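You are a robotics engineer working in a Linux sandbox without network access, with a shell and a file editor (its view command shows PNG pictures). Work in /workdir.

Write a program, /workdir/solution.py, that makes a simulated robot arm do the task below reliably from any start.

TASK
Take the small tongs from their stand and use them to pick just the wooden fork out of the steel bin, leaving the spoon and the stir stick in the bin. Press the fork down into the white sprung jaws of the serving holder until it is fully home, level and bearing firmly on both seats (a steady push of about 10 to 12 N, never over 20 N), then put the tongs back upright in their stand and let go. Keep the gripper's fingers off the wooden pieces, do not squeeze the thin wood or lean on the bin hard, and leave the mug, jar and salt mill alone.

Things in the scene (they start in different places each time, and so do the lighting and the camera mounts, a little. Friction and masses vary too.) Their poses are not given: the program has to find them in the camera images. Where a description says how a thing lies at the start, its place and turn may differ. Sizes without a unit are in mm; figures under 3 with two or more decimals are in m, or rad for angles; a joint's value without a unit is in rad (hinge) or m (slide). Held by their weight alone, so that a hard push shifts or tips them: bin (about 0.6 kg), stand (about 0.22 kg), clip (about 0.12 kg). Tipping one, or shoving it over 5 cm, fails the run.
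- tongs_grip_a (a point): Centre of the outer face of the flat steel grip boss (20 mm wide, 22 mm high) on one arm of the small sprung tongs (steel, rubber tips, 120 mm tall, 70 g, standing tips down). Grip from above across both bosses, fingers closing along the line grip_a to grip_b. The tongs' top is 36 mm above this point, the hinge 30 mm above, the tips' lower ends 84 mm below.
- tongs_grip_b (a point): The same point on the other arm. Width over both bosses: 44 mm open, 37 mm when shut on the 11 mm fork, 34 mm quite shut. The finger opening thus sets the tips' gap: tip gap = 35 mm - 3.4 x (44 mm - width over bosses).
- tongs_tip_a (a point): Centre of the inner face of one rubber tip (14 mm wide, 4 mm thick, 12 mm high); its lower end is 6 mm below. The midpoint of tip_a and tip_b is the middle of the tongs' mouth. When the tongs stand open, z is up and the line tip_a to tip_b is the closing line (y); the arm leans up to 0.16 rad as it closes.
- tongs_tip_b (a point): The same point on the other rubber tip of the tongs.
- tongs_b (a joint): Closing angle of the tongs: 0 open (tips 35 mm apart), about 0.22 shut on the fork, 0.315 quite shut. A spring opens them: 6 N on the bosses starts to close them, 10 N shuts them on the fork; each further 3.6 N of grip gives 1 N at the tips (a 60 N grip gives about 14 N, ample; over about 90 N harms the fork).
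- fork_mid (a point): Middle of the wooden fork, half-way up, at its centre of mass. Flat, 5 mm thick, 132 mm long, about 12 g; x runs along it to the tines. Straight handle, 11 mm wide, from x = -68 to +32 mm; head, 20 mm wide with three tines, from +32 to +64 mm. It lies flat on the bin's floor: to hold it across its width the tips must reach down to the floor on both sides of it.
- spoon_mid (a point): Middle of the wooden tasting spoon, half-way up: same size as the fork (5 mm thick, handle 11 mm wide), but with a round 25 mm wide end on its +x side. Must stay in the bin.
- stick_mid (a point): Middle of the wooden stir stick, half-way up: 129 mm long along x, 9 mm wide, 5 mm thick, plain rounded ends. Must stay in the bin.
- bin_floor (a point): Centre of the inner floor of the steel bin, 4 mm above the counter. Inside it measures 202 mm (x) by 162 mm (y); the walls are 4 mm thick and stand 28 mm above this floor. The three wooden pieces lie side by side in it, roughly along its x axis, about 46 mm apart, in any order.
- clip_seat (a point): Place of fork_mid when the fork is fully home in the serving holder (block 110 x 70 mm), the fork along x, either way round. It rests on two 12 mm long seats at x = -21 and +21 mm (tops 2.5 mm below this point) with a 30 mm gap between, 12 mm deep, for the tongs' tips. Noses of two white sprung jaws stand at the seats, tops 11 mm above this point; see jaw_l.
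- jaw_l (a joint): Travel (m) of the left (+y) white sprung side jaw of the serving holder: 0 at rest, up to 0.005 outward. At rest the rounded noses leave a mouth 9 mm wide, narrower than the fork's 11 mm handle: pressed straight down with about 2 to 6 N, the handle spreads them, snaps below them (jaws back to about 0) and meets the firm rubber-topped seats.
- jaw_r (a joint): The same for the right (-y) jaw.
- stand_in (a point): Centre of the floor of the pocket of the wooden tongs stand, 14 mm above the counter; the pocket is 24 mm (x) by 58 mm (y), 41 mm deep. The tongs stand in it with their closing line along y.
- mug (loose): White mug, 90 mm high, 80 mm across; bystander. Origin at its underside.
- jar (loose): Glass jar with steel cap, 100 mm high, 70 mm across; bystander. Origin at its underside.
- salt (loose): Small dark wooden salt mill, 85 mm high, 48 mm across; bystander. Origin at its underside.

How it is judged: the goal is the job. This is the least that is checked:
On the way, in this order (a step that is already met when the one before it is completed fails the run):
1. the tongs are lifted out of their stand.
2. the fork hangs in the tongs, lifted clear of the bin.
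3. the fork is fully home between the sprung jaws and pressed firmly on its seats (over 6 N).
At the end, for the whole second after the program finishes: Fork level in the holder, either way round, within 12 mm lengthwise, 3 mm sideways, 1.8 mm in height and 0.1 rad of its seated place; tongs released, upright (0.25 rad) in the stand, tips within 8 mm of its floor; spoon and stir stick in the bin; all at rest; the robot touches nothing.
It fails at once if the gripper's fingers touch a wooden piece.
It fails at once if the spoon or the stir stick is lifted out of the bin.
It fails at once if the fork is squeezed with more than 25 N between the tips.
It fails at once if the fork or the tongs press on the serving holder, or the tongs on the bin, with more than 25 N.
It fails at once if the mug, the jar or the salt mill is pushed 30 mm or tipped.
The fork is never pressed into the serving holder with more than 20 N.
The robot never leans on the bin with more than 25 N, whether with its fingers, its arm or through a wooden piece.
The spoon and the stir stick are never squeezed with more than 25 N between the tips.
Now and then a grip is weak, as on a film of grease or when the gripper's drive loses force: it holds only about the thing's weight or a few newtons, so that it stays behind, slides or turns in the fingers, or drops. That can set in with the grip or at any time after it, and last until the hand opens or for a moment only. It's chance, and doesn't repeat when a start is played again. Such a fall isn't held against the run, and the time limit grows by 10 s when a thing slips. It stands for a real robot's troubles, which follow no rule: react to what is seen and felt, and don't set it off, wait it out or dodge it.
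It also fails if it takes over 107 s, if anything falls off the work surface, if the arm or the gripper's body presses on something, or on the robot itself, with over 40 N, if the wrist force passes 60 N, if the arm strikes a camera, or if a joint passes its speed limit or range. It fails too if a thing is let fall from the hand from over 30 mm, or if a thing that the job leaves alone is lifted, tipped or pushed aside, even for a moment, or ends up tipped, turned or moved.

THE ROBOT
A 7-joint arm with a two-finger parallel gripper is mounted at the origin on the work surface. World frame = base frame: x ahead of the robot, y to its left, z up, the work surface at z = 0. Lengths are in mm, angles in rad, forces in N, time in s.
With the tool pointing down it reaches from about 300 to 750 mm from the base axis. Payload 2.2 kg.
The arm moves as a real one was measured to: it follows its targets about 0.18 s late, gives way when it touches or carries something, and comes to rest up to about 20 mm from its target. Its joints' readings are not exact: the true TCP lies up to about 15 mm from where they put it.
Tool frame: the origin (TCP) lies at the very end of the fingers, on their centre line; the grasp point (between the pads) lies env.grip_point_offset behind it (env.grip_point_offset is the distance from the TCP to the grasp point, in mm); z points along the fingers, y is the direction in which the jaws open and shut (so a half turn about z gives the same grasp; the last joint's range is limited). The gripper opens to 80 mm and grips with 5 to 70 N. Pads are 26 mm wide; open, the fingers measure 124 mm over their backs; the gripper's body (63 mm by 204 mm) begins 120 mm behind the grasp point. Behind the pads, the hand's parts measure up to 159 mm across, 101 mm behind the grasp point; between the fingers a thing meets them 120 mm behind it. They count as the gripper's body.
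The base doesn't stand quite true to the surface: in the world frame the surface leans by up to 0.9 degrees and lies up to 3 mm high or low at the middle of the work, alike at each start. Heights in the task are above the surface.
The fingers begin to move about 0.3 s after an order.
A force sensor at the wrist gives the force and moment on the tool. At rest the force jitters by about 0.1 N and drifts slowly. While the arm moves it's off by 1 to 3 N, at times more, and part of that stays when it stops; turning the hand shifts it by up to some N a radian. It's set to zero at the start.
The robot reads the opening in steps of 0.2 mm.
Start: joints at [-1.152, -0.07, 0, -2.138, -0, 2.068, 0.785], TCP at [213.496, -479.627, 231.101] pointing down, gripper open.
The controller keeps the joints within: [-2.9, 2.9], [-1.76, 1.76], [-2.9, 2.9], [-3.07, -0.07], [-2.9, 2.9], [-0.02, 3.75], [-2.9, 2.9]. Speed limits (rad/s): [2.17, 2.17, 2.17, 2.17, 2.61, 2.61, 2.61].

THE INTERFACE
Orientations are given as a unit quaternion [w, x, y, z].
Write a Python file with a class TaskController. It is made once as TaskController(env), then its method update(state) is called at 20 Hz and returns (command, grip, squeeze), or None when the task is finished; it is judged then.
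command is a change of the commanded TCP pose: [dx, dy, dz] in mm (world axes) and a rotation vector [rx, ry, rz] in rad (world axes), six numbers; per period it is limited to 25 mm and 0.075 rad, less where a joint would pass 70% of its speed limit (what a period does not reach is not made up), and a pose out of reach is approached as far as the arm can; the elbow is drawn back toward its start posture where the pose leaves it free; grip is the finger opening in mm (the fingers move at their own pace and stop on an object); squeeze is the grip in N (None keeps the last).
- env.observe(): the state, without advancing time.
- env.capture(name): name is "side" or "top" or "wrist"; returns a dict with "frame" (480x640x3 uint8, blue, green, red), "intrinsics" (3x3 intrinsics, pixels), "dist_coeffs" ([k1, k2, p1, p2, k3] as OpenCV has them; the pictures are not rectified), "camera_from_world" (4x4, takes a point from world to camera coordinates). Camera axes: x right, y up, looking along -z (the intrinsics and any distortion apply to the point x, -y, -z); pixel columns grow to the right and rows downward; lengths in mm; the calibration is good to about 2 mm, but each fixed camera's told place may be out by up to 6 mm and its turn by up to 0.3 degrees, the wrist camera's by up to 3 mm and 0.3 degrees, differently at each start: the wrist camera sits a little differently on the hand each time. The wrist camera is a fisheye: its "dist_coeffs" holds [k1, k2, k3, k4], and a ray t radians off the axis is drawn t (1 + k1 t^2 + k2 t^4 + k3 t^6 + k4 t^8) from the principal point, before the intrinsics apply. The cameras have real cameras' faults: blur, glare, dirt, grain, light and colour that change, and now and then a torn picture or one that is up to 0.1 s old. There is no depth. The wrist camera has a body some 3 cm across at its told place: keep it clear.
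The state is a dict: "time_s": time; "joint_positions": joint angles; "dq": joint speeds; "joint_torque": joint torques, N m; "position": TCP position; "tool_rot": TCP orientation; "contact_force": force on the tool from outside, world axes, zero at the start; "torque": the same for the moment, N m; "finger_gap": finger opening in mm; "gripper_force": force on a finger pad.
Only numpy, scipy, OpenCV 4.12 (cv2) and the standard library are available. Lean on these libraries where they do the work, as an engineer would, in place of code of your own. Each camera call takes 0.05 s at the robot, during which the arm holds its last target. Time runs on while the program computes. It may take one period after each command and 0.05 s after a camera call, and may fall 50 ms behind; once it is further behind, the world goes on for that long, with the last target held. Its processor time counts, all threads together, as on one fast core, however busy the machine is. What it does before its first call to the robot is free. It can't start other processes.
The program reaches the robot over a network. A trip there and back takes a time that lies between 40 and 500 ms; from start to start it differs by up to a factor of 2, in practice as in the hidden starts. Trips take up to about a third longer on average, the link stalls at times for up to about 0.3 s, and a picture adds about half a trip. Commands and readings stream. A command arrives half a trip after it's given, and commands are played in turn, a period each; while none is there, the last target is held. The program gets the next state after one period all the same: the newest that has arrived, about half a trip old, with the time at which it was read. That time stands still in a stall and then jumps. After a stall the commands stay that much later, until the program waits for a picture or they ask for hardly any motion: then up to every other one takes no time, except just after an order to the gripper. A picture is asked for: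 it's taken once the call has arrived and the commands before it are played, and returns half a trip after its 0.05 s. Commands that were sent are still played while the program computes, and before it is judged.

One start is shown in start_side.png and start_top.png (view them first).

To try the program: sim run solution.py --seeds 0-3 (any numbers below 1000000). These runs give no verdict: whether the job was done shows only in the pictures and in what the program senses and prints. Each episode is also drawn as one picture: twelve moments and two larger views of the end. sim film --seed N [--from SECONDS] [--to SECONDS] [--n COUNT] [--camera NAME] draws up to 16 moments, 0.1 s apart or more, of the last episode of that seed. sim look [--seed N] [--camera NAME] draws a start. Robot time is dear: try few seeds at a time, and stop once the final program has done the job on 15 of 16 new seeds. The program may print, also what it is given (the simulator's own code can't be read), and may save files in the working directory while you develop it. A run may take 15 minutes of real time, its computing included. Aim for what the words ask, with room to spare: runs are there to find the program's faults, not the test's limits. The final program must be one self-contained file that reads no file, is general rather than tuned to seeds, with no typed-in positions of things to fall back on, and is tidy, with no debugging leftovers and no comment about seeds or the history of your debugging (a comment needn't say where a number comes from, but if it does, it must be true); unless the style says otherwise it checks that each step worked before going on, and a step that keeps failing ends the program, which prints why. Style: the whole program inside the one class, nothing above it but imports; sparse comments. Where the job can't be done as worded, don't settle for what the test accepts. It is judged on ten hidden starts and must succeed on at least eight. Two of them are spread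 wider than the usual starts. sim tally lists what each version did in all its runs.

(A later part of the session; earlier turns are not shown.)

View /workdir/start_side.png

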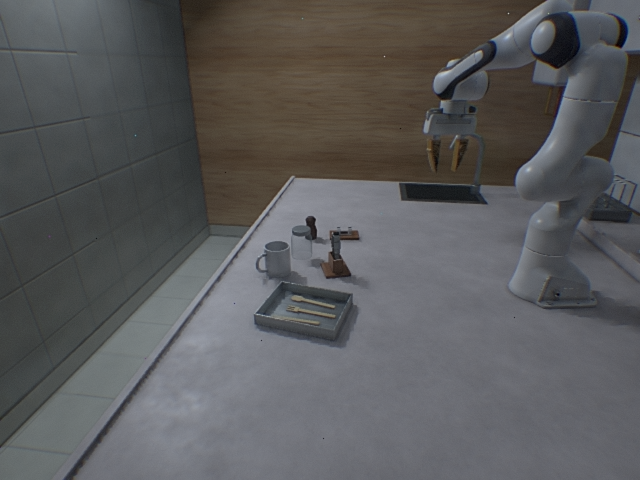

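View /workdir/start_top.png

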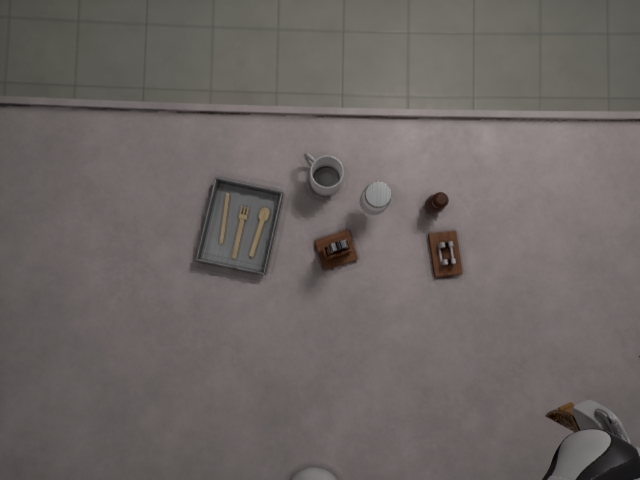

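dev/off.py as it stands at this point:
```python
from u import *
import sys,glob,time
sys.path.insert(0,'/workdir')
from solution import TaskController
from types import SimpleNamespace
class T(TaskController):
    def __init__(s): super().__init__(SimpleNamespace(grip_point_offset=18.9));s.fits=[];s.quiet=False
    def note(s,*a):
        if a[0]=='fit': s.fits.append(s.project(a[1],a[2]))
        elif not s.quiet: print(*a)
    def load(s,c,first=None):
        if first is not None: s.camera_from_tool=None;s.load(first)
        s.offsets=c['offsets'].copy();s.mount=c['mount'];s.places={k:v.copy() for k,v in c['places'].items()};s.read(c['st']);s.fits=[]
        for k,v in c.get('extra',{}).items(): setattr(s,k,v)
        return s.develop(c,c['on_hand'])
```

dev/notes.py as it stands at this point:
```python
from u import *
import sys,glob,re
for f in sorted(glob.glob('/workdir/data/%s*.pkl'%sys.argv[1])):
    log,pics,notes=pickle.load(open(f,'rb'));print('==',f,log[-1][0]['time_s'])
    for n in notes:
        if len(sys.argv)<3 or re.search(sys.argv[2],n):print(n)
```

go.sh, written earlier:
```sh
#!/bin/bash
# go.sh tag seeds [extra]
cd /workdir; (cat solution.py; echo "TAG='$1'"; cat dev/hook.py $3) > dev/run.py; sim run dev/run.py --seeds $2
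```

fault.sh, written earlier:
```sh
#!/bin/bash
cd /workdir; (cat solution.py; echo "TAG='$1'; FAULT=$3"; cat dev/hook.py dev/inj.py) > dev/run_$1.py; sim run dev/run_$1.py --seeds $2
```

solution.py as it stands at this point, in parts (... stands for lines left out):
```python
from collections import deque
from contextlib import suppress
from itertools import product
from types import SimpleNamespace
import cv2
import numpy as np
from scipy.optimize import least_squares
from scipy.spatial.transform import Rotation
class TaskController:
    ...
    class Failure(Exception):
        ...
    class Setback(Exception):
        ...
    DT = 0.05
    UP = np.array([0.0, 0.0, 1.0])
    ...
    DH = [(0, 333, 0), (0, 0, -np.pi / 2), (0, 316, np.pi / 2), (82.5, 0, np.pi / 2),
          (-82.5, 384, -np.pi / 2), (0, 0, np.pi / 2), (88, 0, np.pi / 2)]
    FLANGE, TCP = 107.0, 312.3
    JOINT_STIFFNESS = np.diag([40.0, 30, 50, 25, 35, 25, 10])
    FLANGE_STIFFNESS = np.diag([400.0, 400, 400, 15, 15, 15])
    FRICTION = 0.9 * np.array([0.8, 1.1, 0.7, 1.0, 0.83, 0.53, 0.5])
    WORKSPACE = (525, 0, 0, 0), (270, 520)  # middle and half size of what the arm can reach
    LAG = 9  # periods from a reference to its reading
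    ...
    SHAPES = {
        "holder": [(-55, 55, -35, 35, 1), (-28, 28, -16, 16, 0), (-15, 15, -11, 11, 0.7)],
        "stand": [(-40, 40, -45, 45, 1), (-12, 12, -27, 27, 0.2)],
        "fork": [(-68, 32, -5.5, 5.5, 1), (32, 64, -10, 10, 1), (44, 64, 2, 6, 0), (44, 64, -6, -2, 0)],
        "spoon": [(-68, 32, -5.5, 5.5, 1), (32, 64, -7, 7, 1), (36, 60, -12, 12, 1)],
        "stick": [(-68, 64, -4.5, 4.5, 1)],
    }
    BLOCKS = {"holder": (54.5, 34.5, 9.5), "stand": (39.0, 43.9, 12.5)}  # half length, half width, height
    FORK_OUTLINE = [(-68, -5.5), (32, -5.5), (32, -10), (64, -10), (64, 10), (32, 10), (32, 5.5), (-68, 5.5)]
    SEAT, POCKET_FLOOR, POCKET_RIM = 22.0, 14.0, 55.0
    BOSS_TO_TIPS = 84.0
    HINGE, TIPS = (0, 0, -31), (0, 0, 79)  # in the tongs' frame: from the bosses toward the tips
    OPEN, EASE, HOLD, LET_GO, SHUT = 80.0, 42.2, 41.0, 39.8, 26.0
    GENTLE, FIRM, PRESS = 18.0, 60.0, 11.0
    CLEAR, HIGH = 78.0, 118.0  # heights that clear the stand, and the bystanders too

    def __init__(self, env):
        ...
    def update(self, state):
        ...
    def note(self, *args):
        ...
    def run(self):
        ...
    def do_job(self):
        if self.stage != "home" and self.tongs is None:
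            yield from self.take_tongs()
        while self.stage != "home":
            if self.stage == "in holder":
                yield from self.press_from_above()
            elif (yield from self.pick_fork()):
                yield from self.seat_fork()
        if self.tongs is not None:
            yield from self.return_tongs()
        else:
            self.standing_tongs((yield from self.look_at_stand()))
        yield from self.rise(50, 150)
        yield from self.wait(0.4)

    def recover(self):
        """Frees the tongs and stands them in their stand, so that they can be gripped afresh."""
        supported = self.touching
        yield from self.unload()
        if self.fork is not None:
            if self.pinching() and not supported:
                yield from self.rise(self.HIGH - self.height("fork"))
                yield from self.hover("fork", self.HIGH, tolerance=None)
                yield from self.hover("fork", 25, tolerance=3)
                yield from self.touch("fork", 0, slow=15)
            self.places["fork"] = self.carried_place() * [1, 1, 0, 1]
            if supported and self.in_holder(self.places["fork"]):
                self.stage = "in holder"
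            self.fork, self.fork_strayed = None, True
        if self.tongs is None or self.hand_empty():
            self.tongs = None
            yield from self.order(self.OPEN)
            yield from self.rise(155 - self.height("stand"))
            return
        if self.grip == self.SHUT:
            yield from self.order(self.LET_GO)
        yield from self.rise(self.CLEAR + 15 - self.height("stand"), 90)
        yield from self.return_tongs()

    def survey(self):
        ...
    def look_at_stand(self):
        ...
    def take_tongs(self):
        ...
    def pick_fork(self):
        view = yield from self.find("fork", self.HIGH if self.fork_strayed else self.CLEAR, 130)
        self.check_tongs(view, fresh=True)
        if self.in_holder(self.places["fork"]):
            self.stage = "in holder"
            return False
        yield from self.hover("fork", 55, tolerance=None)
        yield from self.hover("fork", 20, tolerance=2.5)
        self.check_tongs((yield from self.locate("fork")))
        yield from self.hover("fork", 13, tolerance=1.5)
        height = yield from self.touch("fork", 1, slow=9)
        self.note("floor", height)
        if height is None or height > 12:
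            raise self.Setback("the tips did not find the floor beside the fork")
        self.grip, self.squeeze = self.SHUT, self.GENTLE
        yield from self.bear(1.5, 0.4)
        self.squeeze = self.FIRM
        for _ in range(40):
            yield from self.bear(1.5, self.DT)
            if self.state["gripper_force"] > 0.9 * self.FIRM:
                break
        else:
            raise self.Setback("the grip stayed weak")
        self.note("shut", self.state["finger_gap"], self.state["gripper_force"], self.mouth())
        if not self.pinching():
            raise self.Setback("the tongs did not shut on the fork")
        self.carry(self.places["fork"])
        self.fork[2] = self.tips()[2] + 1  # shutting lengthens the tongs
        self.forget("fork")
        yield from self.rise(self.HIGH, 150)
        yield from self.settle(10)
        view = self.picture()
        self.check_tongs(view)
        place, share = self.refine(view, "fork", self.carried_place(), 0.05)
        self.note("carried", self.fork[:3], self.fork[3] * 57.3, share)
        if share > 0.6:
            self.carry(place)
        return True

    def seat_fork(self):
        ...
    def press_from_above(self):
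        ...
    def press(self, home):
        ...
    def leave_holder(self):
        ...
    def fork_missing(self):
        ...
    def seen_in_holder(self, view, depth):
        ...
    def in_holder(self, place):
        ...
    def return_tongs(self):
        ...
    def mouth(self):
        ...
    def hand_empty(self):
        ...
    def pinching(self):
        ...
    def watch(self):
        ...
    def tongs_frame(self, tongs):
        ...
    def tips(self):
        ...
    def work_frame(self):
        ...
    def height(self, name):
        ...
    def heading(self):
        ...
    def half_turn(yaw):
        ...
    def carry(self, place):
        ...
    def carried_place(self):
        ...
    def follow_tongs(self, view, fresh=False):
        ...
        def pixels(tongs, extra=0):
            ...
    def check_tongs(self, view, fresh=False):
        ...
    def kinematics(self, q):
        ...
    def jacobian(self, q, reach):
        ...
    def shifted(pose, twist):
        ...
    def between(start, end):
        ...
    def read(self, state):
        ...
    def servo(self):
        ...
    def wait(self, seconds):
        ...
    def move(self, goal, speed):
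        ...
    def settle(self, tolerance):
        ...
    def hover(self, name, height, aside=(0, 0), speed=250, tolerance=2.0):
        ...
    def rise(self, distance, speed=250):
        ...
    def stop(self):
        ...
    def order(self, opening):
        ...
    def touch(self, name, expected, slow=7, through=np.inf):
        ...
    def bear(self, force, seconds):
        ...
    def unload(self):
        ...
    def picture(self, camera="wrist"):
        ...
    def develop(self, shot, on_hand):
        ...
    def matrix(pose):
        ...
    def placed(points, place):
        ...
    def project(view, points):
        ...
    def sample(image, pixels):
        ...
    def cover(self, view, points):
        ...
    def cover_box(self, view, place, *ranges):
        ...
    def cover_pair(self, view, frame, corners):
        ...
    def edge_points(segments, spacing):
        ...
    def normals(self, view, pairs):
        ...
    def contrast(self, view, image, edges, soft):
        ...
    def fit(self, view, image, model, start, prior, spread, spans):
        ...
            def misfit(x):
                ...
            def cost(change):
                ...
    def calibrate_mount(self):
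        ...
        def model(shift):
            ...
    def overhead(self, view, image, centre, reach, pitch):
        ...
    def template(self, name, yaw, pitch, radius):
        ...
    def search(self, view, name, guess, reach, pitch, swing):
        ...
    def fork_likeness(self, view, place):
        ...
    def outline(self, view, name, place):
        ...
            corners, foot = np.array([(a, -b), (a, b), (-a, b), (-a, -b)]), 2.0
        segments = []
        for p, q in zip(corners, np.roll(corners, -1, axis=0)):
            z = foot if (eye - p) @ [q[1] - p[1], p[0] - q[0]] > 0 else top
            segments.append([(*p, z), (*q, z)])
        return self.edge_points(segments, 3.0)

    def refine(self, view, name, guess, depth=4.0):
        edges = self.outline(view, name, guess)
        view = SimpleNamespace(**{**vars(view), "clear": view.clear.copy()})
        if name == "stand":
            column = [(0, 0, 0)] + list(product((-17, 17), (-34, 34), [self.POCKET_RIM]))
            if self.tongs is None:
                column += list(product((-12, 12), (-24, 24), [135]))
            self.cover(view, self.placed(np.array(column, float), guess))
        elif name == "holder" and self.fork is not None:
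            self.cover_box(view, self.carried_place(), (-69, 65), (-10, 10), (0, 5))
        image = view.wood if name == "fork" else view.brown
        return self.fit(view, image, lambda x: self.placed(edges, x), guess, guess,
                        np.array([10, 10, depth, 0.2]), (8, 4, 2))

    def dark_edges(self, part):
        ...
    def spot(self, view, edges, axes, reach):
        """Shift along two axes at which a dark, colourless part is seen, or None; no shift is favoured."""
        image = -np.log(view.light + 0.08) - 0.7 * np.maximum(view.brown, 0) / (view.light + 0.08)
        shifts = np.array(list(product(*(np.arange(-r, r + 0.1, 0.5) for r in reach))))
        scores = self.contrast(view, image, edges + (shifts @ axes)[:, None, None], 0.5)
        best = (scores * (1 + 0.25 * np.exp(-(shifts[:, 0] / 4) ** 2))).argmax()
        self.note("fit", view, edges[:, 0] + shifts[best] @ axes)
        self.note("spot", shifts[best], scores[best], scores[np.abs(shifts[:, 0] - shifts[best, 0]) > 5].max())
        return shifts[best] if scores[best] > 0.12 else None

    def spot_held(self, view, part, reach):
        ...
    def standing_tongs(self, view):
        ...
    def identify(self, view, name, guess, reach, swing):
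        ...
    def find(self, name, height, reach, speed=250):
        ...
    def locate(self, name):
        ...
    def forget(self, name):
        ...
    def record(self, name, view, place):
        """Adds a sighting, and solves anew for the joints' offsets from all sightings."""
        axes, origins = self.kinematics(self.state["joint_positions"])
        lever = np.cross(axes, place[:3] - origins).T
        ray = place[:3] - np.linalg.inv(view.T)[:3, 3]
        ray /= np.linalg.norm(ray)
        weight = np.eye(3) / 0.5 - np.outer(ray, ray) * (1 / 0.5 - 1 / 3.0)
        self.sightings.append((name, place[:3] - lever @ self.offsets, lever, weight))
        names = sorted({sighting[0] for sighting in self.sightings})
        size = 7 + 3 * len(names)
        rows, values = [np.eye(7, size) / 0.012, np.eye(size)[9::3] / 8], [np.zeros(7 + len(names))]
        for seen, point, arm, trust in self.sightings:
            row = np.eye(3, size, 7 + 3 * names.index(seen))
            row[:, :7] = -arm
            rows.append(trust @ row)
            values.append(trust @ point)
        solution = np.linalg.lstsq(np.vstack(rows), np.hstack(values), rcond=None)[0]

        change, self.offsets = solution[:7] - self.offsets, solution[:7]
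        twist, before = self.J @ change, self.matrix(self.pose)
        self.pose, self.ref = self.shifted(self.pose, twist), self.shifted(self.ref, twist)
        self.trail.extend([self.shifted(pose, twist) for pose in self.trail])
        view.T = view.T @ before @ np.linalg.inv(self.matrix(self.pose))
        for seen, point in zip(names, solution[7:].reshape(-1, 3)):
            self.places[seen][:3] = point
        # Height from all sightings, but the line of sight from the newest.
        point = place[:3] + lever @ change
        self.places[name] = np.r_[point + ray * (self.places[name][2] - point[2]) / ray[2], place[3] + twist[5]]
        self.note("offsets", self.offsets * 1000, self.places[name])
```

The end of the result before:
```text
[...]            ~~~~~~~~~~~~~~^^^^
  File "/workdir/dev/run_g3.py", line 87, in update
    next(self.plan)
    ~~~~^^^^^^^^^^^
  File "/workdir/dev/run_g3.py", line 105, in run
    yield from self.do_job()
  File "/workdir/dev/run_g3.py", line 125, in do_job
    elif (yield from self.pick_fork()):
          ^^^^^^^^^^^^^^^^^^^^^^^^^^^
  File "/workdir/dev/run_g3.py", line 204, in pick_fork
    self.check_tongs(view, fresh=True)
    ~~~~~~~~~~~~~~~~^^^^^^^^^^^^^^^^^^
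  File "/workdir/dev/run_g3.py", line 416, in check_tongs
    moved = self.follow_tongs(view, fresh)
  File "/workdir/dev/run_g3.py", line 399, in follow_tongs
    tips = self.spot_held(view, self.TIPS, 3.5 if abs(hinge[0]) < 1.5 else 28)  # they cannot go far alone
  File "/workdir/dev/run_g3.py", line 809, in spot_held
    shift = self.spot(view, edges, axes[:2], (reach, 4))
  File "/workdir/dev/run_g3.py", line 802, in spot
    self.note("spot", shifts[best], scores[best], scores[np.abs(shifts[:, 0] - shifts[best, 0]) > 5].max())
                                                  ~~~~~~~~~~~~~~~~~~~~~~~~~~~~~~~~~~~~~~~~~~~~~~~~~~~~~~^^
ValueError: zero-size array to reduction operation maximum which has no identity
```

```bash
cd /workdir/dev; python3 - <<'E'
from off import *
ims=[]
for f,i in (('g0',7),('g1',5),('g1',6),('g2',5)):
    log,pics,notes=pickle.load(open(glob.glob(f'../data/{f}_*')[0],'rb'));c=pics[i];im=c['frame'].copy();ims.append(cv2.resize(im[30:370,150:490],None,fx=2,fy=2))
    print([n for n in notes if 'offsets' in n or 'locate' in n])
mont(ims,2)
R=[]
for f in sorted(glob.glob('../data/[cef]*_*')):
    log,pics,notes=pickle.load(open(f,'rb'));n=[n for n in notes if ' floor ' in n][0];i=int(n.split('#')[1].split()[0])+1;P=pics[i]['places']
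    n2=[n for n in notes if ' seat ' in n]
    hz=np.nan
    if n2 and f[8]!='f':
        P2=pics[int(n2[-1].split('#')[1].split()[0])+1]['places'];hz=P2['holder'][2]-P2['stand'][2]+float(n2[-1].split()[-1])
    R.append([P['fork'][2]+float(n.split()[-1])-P['stand'][2],P['fork'][2]+float(n.split()[-1]),hz])
print(np.array(R).T,np.nanmean(R,0),np.nanstd(R,0))
E
```

View /workdir/m.png

```text
['  7.6 #4 offsets [-0.   -1.3  -0.11  1.48  0.04  0.39 -0.  ] [432.77  49.1   -1.36   0.09]', '  9.4 #5 locate stand [432.28  53.15  -2.76   0.09] 1.00 [-0.49  4.05 -1.39  0.  ]', '  9.4 #5 offsets [ -0.2   -0.01 -13.77   1.31  13.47  -4.63  -4.66] [430.36  50.52  -2.78   0.07]', ' 16.2 #7 offsets [ -0.24  -4.48 -13.82   4.66  14.44  -4.05  -4.82] [486.59 340.55  -6.02   3.18]']
['  4.7 #2 offsets [-0.   -0.63 -0.04  0.63 -0.01  0.17 -0.  ] [496.96   5.87  -0.58  -0.01]', '  6.4 #3 locate stand [496.53   9.17  -2.38  -0.01] 1.00 [-0.42  3.3  -1.8   0.  ]', '  6.4 #3 offsets [ -0.07   2.28 -11.76   5.22  12.42  -3.54  -5.09] [497.42   6.1   -0.9   -0.02]', ' 14.6 #5 offsets [ -0.06   3.11 -11.76   4.65  12.44  -3.6   -5.09] [537.59 282.72   1.11  -0.01]']
[[ 5.92  5.2   3.39  4.29  3.99  4.97  4.44  4.4   5.32  6.1   4.88  5.8   5.42  2.82  4.19  5.16  5.01  4.56  4.46  4.67  4.97  4.78  5.92]
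 [ 5.36  5.32  1.45  3.41  2.62  4.    2.49 -0.37  4.07  4.95  3.17  4.22  4.65 -1.22  2.86  3.49  3.8   1.53  1.88  2.94  4.41  3.05  6.21]
 [  nan 26.15 24.24 24.88   nan 26.43 24.94 26.19 24.08 26.96 26.03 27.19 26.51 23.21 24.96 24.65 25.09 24.48 24.53 25.23   nan   nan   nan]] [ 4.81  3.23 25.32] [0.78 1.73 1.06]
```

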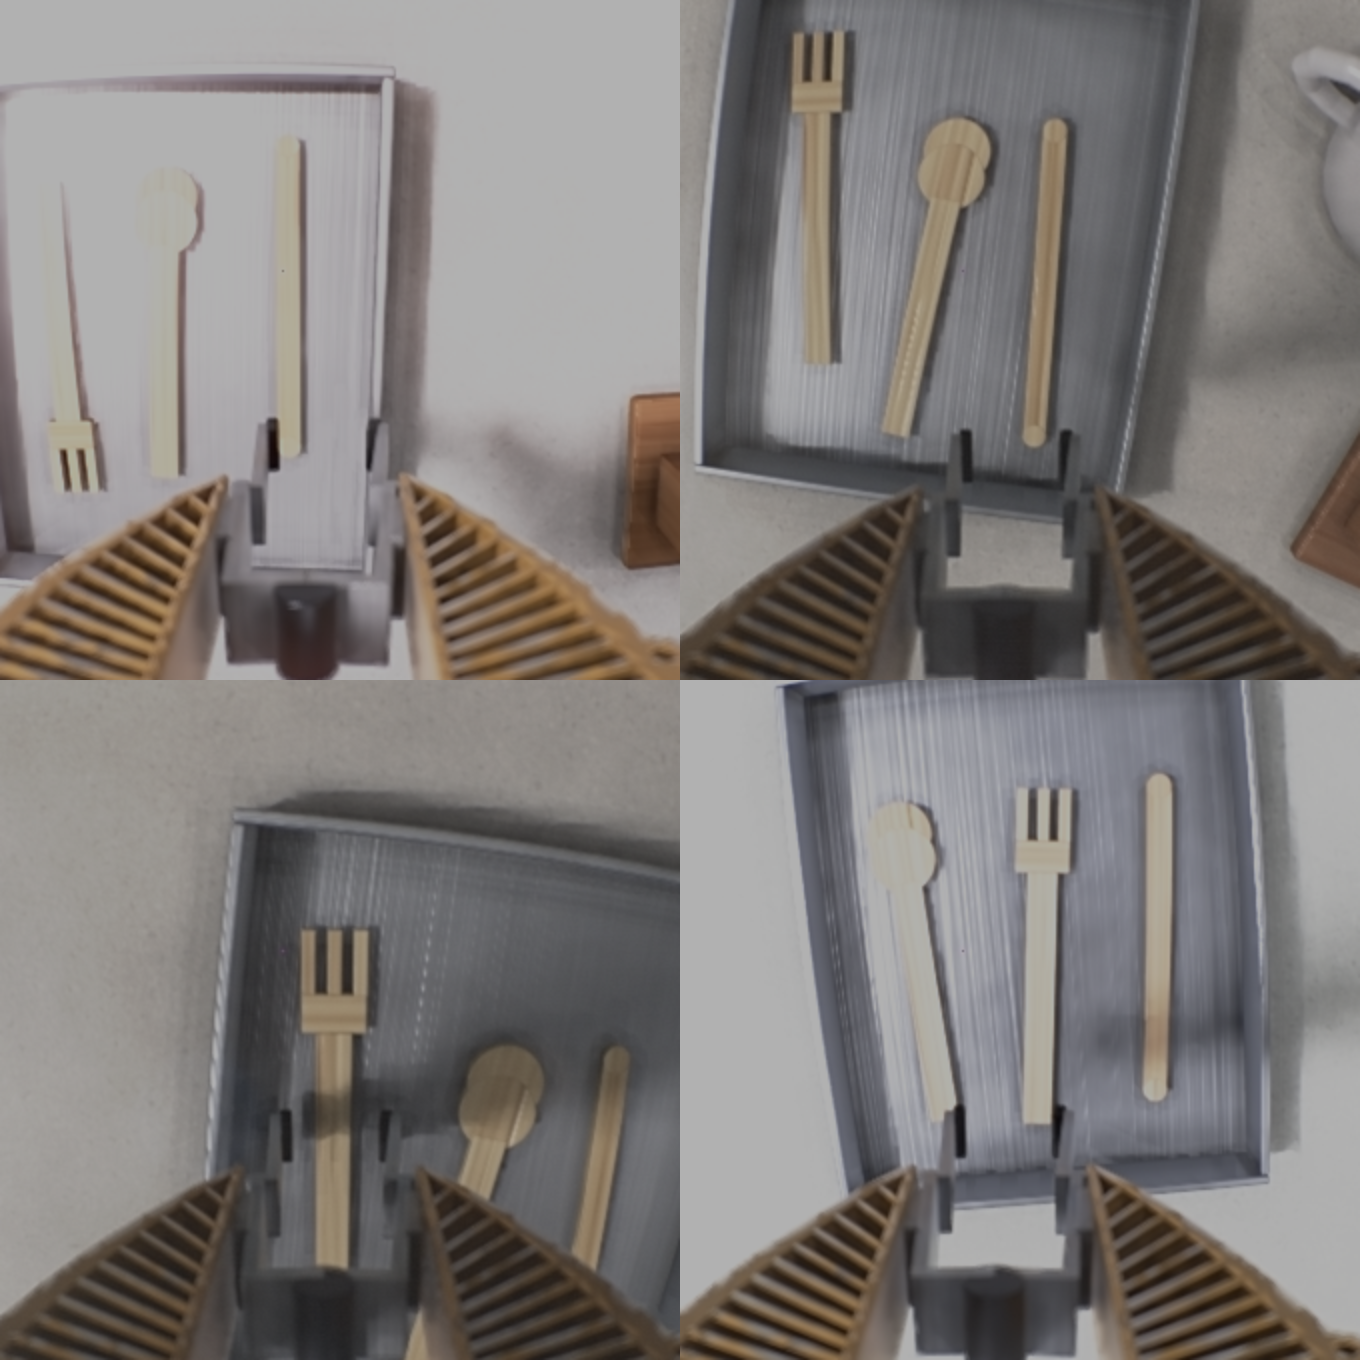

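```bash
cd /workdir; python3 - <<'E'
exec(open('dev/ed.py').read())
sub(", scores[np.abs(shifts[:, 0] - shifts[best, 0]) > 5].max())",")")
sub("SEAT, POCKET_FLOOR, POCKET_RIM = 22.0, 14.0, 55.0","BIN_FLOOR, SEAT, POCKET_FLOOR, POCKET_RIM = 4.0, 24.0, 14.0, 55.0")
sub('''            elif (yield from self.pick_fork()):
''','''            else:
                yield from self.pick_fork()
''')
sub('''        while self.stage != "home":
            if self.stage == "in holder":
                yield from self.press_from_above()
            else:
                yield from self.pick_fork()
                yield from self.seat_fork()
''','''        if self.stage == "lying":
            yield from self.pick_fork()
            yield from self.seat_fork()
        elif self.stage == "in holder":
            yield from self.press_from_above()
''')
sub('''        if self.in_holder(self.places["fork"]):
            self.stage = "in holder"
            return False
''','')
sub('''            self.carry(place)
        return True
''','''            self.carry(place)
''')
sub("if supported and self.in_holder(","if self.in_holder(")
sub("self.carried_place() * [1, 1, 0, 1]","self.carried_place()")
sub('''        view = yield from self.find("fork", self.HIGH if''','''        self.places["fork"][2] = self.places["stand"][2] + self.BIN_FLOOR
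        view = yield from self.find("fork", self.HIGH if''')
sub('''        self.fork[2] = self.tips()[2] + 1  # shutting lengthens the tongs
        self.forget("fork")
''','''        # The tips centre and square the handle, and reach a little lower when shut.
        self.fork[1:] = self.tips()[1], self.tips()[2] + 1, self.fork[3] - self.half_turn(self.fork[3])
''')
sub('''    def refine(self, view, name, guess, depth=4.0):
''','''    def refine(self, view, name, guess, depth=None):
        """Edge fit of a thing's place; `depth` is how loosely its height is known."""
        if depth is None:
            depth = 0.05 if name == "fork" else 4.0
''')
sub('''        """Adds a sighting, and solves anew for the joints' offsets from all sightings."""
''','''        """Takes a thing's new place; sightings of the blocks also give the joints' offsets."""
        if name == "fork":
            self.places[name] = place
            return
''')
sub('''        rows, values = [np.eye(7, size) / 0.012, np.eye(size)[9::3] / 8], [np.zeros(7 + len(names))]
''','''        heights = np.eye(size)[9::3]
        rows = [np.eye(7, size) / 0.012, heights / 8, np.diff(heights, axis=0) / 2]
        values = [np.zeros(sum(map(len, rows)))]
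''')
sub('"fork", 1, slow=9','"fork", 0, slow=9')
sub("height > 12:","height > 9:")
save()
E
dev/go.sh g0 24 & dev/fault.sh g1 9 "('seat_fork',2.0,None,('sq',5))" & dev/fault.sh g2 37 "('pick_fork',0.3,0.3,('gap',45.5))" & dev/fault.sh g3 11 "('press',3.3,None,('sq',5))" & wait; cd dev; for t in g0 g1 g2 g3; do python3 notes.py ${t}_ 'INJ|wrist|locate fork|head|tongs|floor|carried|seat|pocket|SETB|FAIL|Trace';done
```

```text
seed 24: ran (46.16 s, 0.39 s of it while the program computed)
  peaks (forces smoothed over 0.04 s; joint_speed as a share of its limit): {'wrist_N': 10.19, 'joint_speed': 0.31}
  printed:
    Done: the fork is home and the tongs stand in their stand.
    data/g0_184797.pkl
seed 37: ran (48.96 s, 0.4 s of it while the program computed)
  peaks (forces smoothed over 0.04 s; joint_speed as a share of its limit): {'wrist_N': 10.39, 'joint_speed': 0.32}
  printed:
    Done: the fork is home and the tongs stand in their stand.
    data/g2_175876.pkl
seed 37 drawn, picture: /workdir/pics/film_42_37.png
1 run
seed 24 drawn, picture: /workdir/pics/film_41_24.png
1 run
seed 9: ran (76.02 s, 0.65 s of it while the program computed)
  peaks (forces smoothed over 0.04 s; joint_speed as a share of its limit): {'wrist_N': 10.77, 'joint_speed': 0.47}
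  printed:
    At 24 s the tongs lost their hold on the fork.
    Done: the fork is home and the tongs stand in their stand.
    data/g1_172019.pkl
seed 9 drawn, picture: /workdir/pics/film_40_9.png
1 run
seed 11: ran (78.96 s, 1.17 s of it while the program computed)
  peaks (forces smoothed over 0.04 s; joint_speed as a share of its limit): {'wrist_N': 10.55, 'joint_speed': 0.29}
  printed:
    At 35 s the grip gave way under the push.
    At 35 s the tongs lost their hold on the fork.
    Done: the fork is home and the tongs stand in their stand.
    data/g3_209923.pkl
seed 11 drawn, picture: /workdir/pics/film_39_11.png
1 run
== /workdir/data/g0_184797.pkl 44.6083
 13.6 #5 head [488.45 337.48   2.51   3.17] [0.95 0.73 0.51]
 13.6 #5 tongs [-0.45 -0.21 -0.24] [-0.51  0.75]
 15.4 #6 locate fork [487.08 337.46   2.51   3.17] 0.95 [-1.38 -0.03 -0.    0.  ]
 15.4 #6 tongs [-0.45 -0.21 -0.24] [-0.51  0.75]
 17.9 #6 floor 1.66
 20.4 #7 tongs [-0.45 -0.   -1.9 ] [-0.75  0.77]
 20.4 #7 carried [-0.38  0.54 65.84] 180.01 0.96
 24.2 #8 tongs [-0.45 -0.   -1.9 ] [-0.75  0.77]
 25.9 #9 tongs [-0.45 -0.01 -1.63] [-0.75  1.07]
 32.5 #9 seat 24.32
 35.2 #10 seated [-3.03 -0.08 24.49] 1.00
 37.4 #11 tongs [-0.45 -0.04 -0.93] [-0.76  0.91]
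 41.3 #11 pocket 16.13
== /workdir/data/g1_172019.pkl 74.5583
 12.3 #5 head [627.83 134.4    4.52   6.32] [0.74 0.95 0.57]
 12.3 #5 head [549.03 131.33   4.52   3.18] [ 0.05  0.03 -0.05]
 14.3 #6 head [650.6  185.19   4.51   6.53] [0.95 0.78 0.51]
 14.3 #6 tongs [-0.93 -0.42 -0.51] [-1.02  0.45]
 16.6 #7 locate fork [649.41 186.71   4.51   6.53] 1.00 [-1.19  1.52 -0.   -0.  ]
 16.6 #7 tongs [-0.93 -0.44  0.17] [-1.03  0.29]
 18.9 #7 floor 0.88
 21.6 #8 tongs [-0.94 -0.06 -1.17] [-0.76  0.61]
 21.6 #8 carried [-1.64  1.08 66.25] 360.03 1.00
 23.6 #8 INJECT ('sq', 5)
 23.9 #8 SETBACK the tongs lost their hold on the fork
 28.4 #9 tongs [-0.93 -0.08  0.18] [-0.77  0.28]
 32.9 #9 pocket 15.54
 43.2 #13 head [ 593.07 -170.53    4.19    6.65] [0.93 0.76 0.5 ]
 43.2 #13 tongs [ 0.11 -0.43  0.05] [-1.03  0.27]
 45.5 #14 locate fork [ 593.19 -169.4     4.18    6.66] 0.88 [ 0.12  1.13 -0.    0.  ]
 45.5 #14 tongs [ 0.12 -0.45  0.73] [-1.04  0.11]
 48.4 #14 floor -3.80
 50.9 #15 tongs [ 0.11 -0.41 -1.3 ] [-1.02  0.59]
 50.9 #15 carried [-0.13  1.07 66.82] 360.03 0.93
 52.9 #16 tongs [ 0.11 -0.41 -1.3 ] [-1.02  0.59]
 54.4 #17 tongs [ 0.11 -0.41 -1.3 ] [-1.02  0.59]
 61.4 #17 seat 23.48
 64.1 #18 seated [ 0.9   0.3  24.14] 0.98
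 66.4 #19 tongs [ 0.11 -0.44  0.07] [-1.03  0.26]
 70.9 #19 pocket 14.85
== /workdir/data/g2_175876.pkl 47.5167
 11.8 #4 INJECT ('gap', 45.5)
 14.7 #5 head [538.19 282.96   3.1   -0.01] [0.95 0.78 0.5 ]
 14.7 #5 tongs [-0.05 -0.08 -0.04] [-0.77  0.78]
 16.9 #6 locate fork [537.14 283.62   3.1   -0.01] 0.96 [-1.05  0.65  0.    0.  ]
 16.9 #6 tongs [-0.05 -0.08 -0.04] [-0.77  0.78]
 19.6 #6 floor 0.67
 22.1 #7 tongs [-0.06 -0.04 -1.39] [-0.76  1.1 ]
 22.1 #7 carried [ 0.25  1.06 66.04] 0.00 0.98
 26.3 #8 tongs [-0.06 -0.18 -1.39] [-0.5  1.1]
 27.9 #9 tongs [-0.06 -0.18 -1.39] [-0.5  1.1]
 34.9 #9 seat 23.66
 37.6 #10 seated [ 0.08 -0.03 24.  ] 0.95
 39.8 #11 tongs [-0.06 -0.06 -0.72] [-0.76  0.94]
 44.2 #11 pocket 16.14
== /workdir/data/g3_209923.pkl 77.4667
  5.6 #3 wrist holder [ 540.   -277.      0.     -0.36] 0.84
  5.6 #3 wrist stand [585.   -97.     0.    -0.27] 0.72
  5.6 #3 wrist fork [585.    95.     0.    -0.36] 0.88
 17.4 #7 head [580.31 112.34   2.27  -0.4 ] [0.95 0.81 0.54]
 17.4 #7 tongs [-0.17  0.   -0.09] [0.   0.51]
 19.5 #8 locate fork [580.24 113.14   2.26  -0.4 ] 1.00 [-0.08  0.81 -0.    0.  ]
 19.5 #8 tongs [-0.17  0.   -0.09] [0.   0.51]
 21.9 #8 floor 0.16
 24.5 #9 tongs [-0.17  0.16 -1.41] [-0.25  0.83]
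 24.5 #9 carried [-0.76  0.   66.  ] -0.00 0.98
 28.0 #10 tongs [-0.17  0.02 -1.41] [0.01 0.83]
 29.8 #11 tongs [-0.17  0.02 -1.41] [0.01 0.83]
 34.3 #11 INJECT ('sq', 5)
 34.7 #11 SETBACK the grip gave way under the push
 34.7 #11 SETBACK the tongs lost their hold on the fork
 41.0 #12 tongs [-0.16  0.12  0.86] [-0.26  0.64]
 45.4 #12 pocket 14.50
 56.9 #16 tongs [ 0.22 -0.08  0.11] [-0.77  0.54]
 56.9 #16 seated [ 0.17  0.4  22.31] 0.99
 58.6 #17 tongs [ 0.22  0.1  -2.13] [-1.01  0.73]
 65.0 #17 seat 30.63
 67.7 #18 seated [ 0.02  0.35 23.66] 0.92
 70.0 #19 tongs [ 0.22  0.01 -0.53] [0.01 0.7 ]
 74.0 #19 pocket 15.19
```

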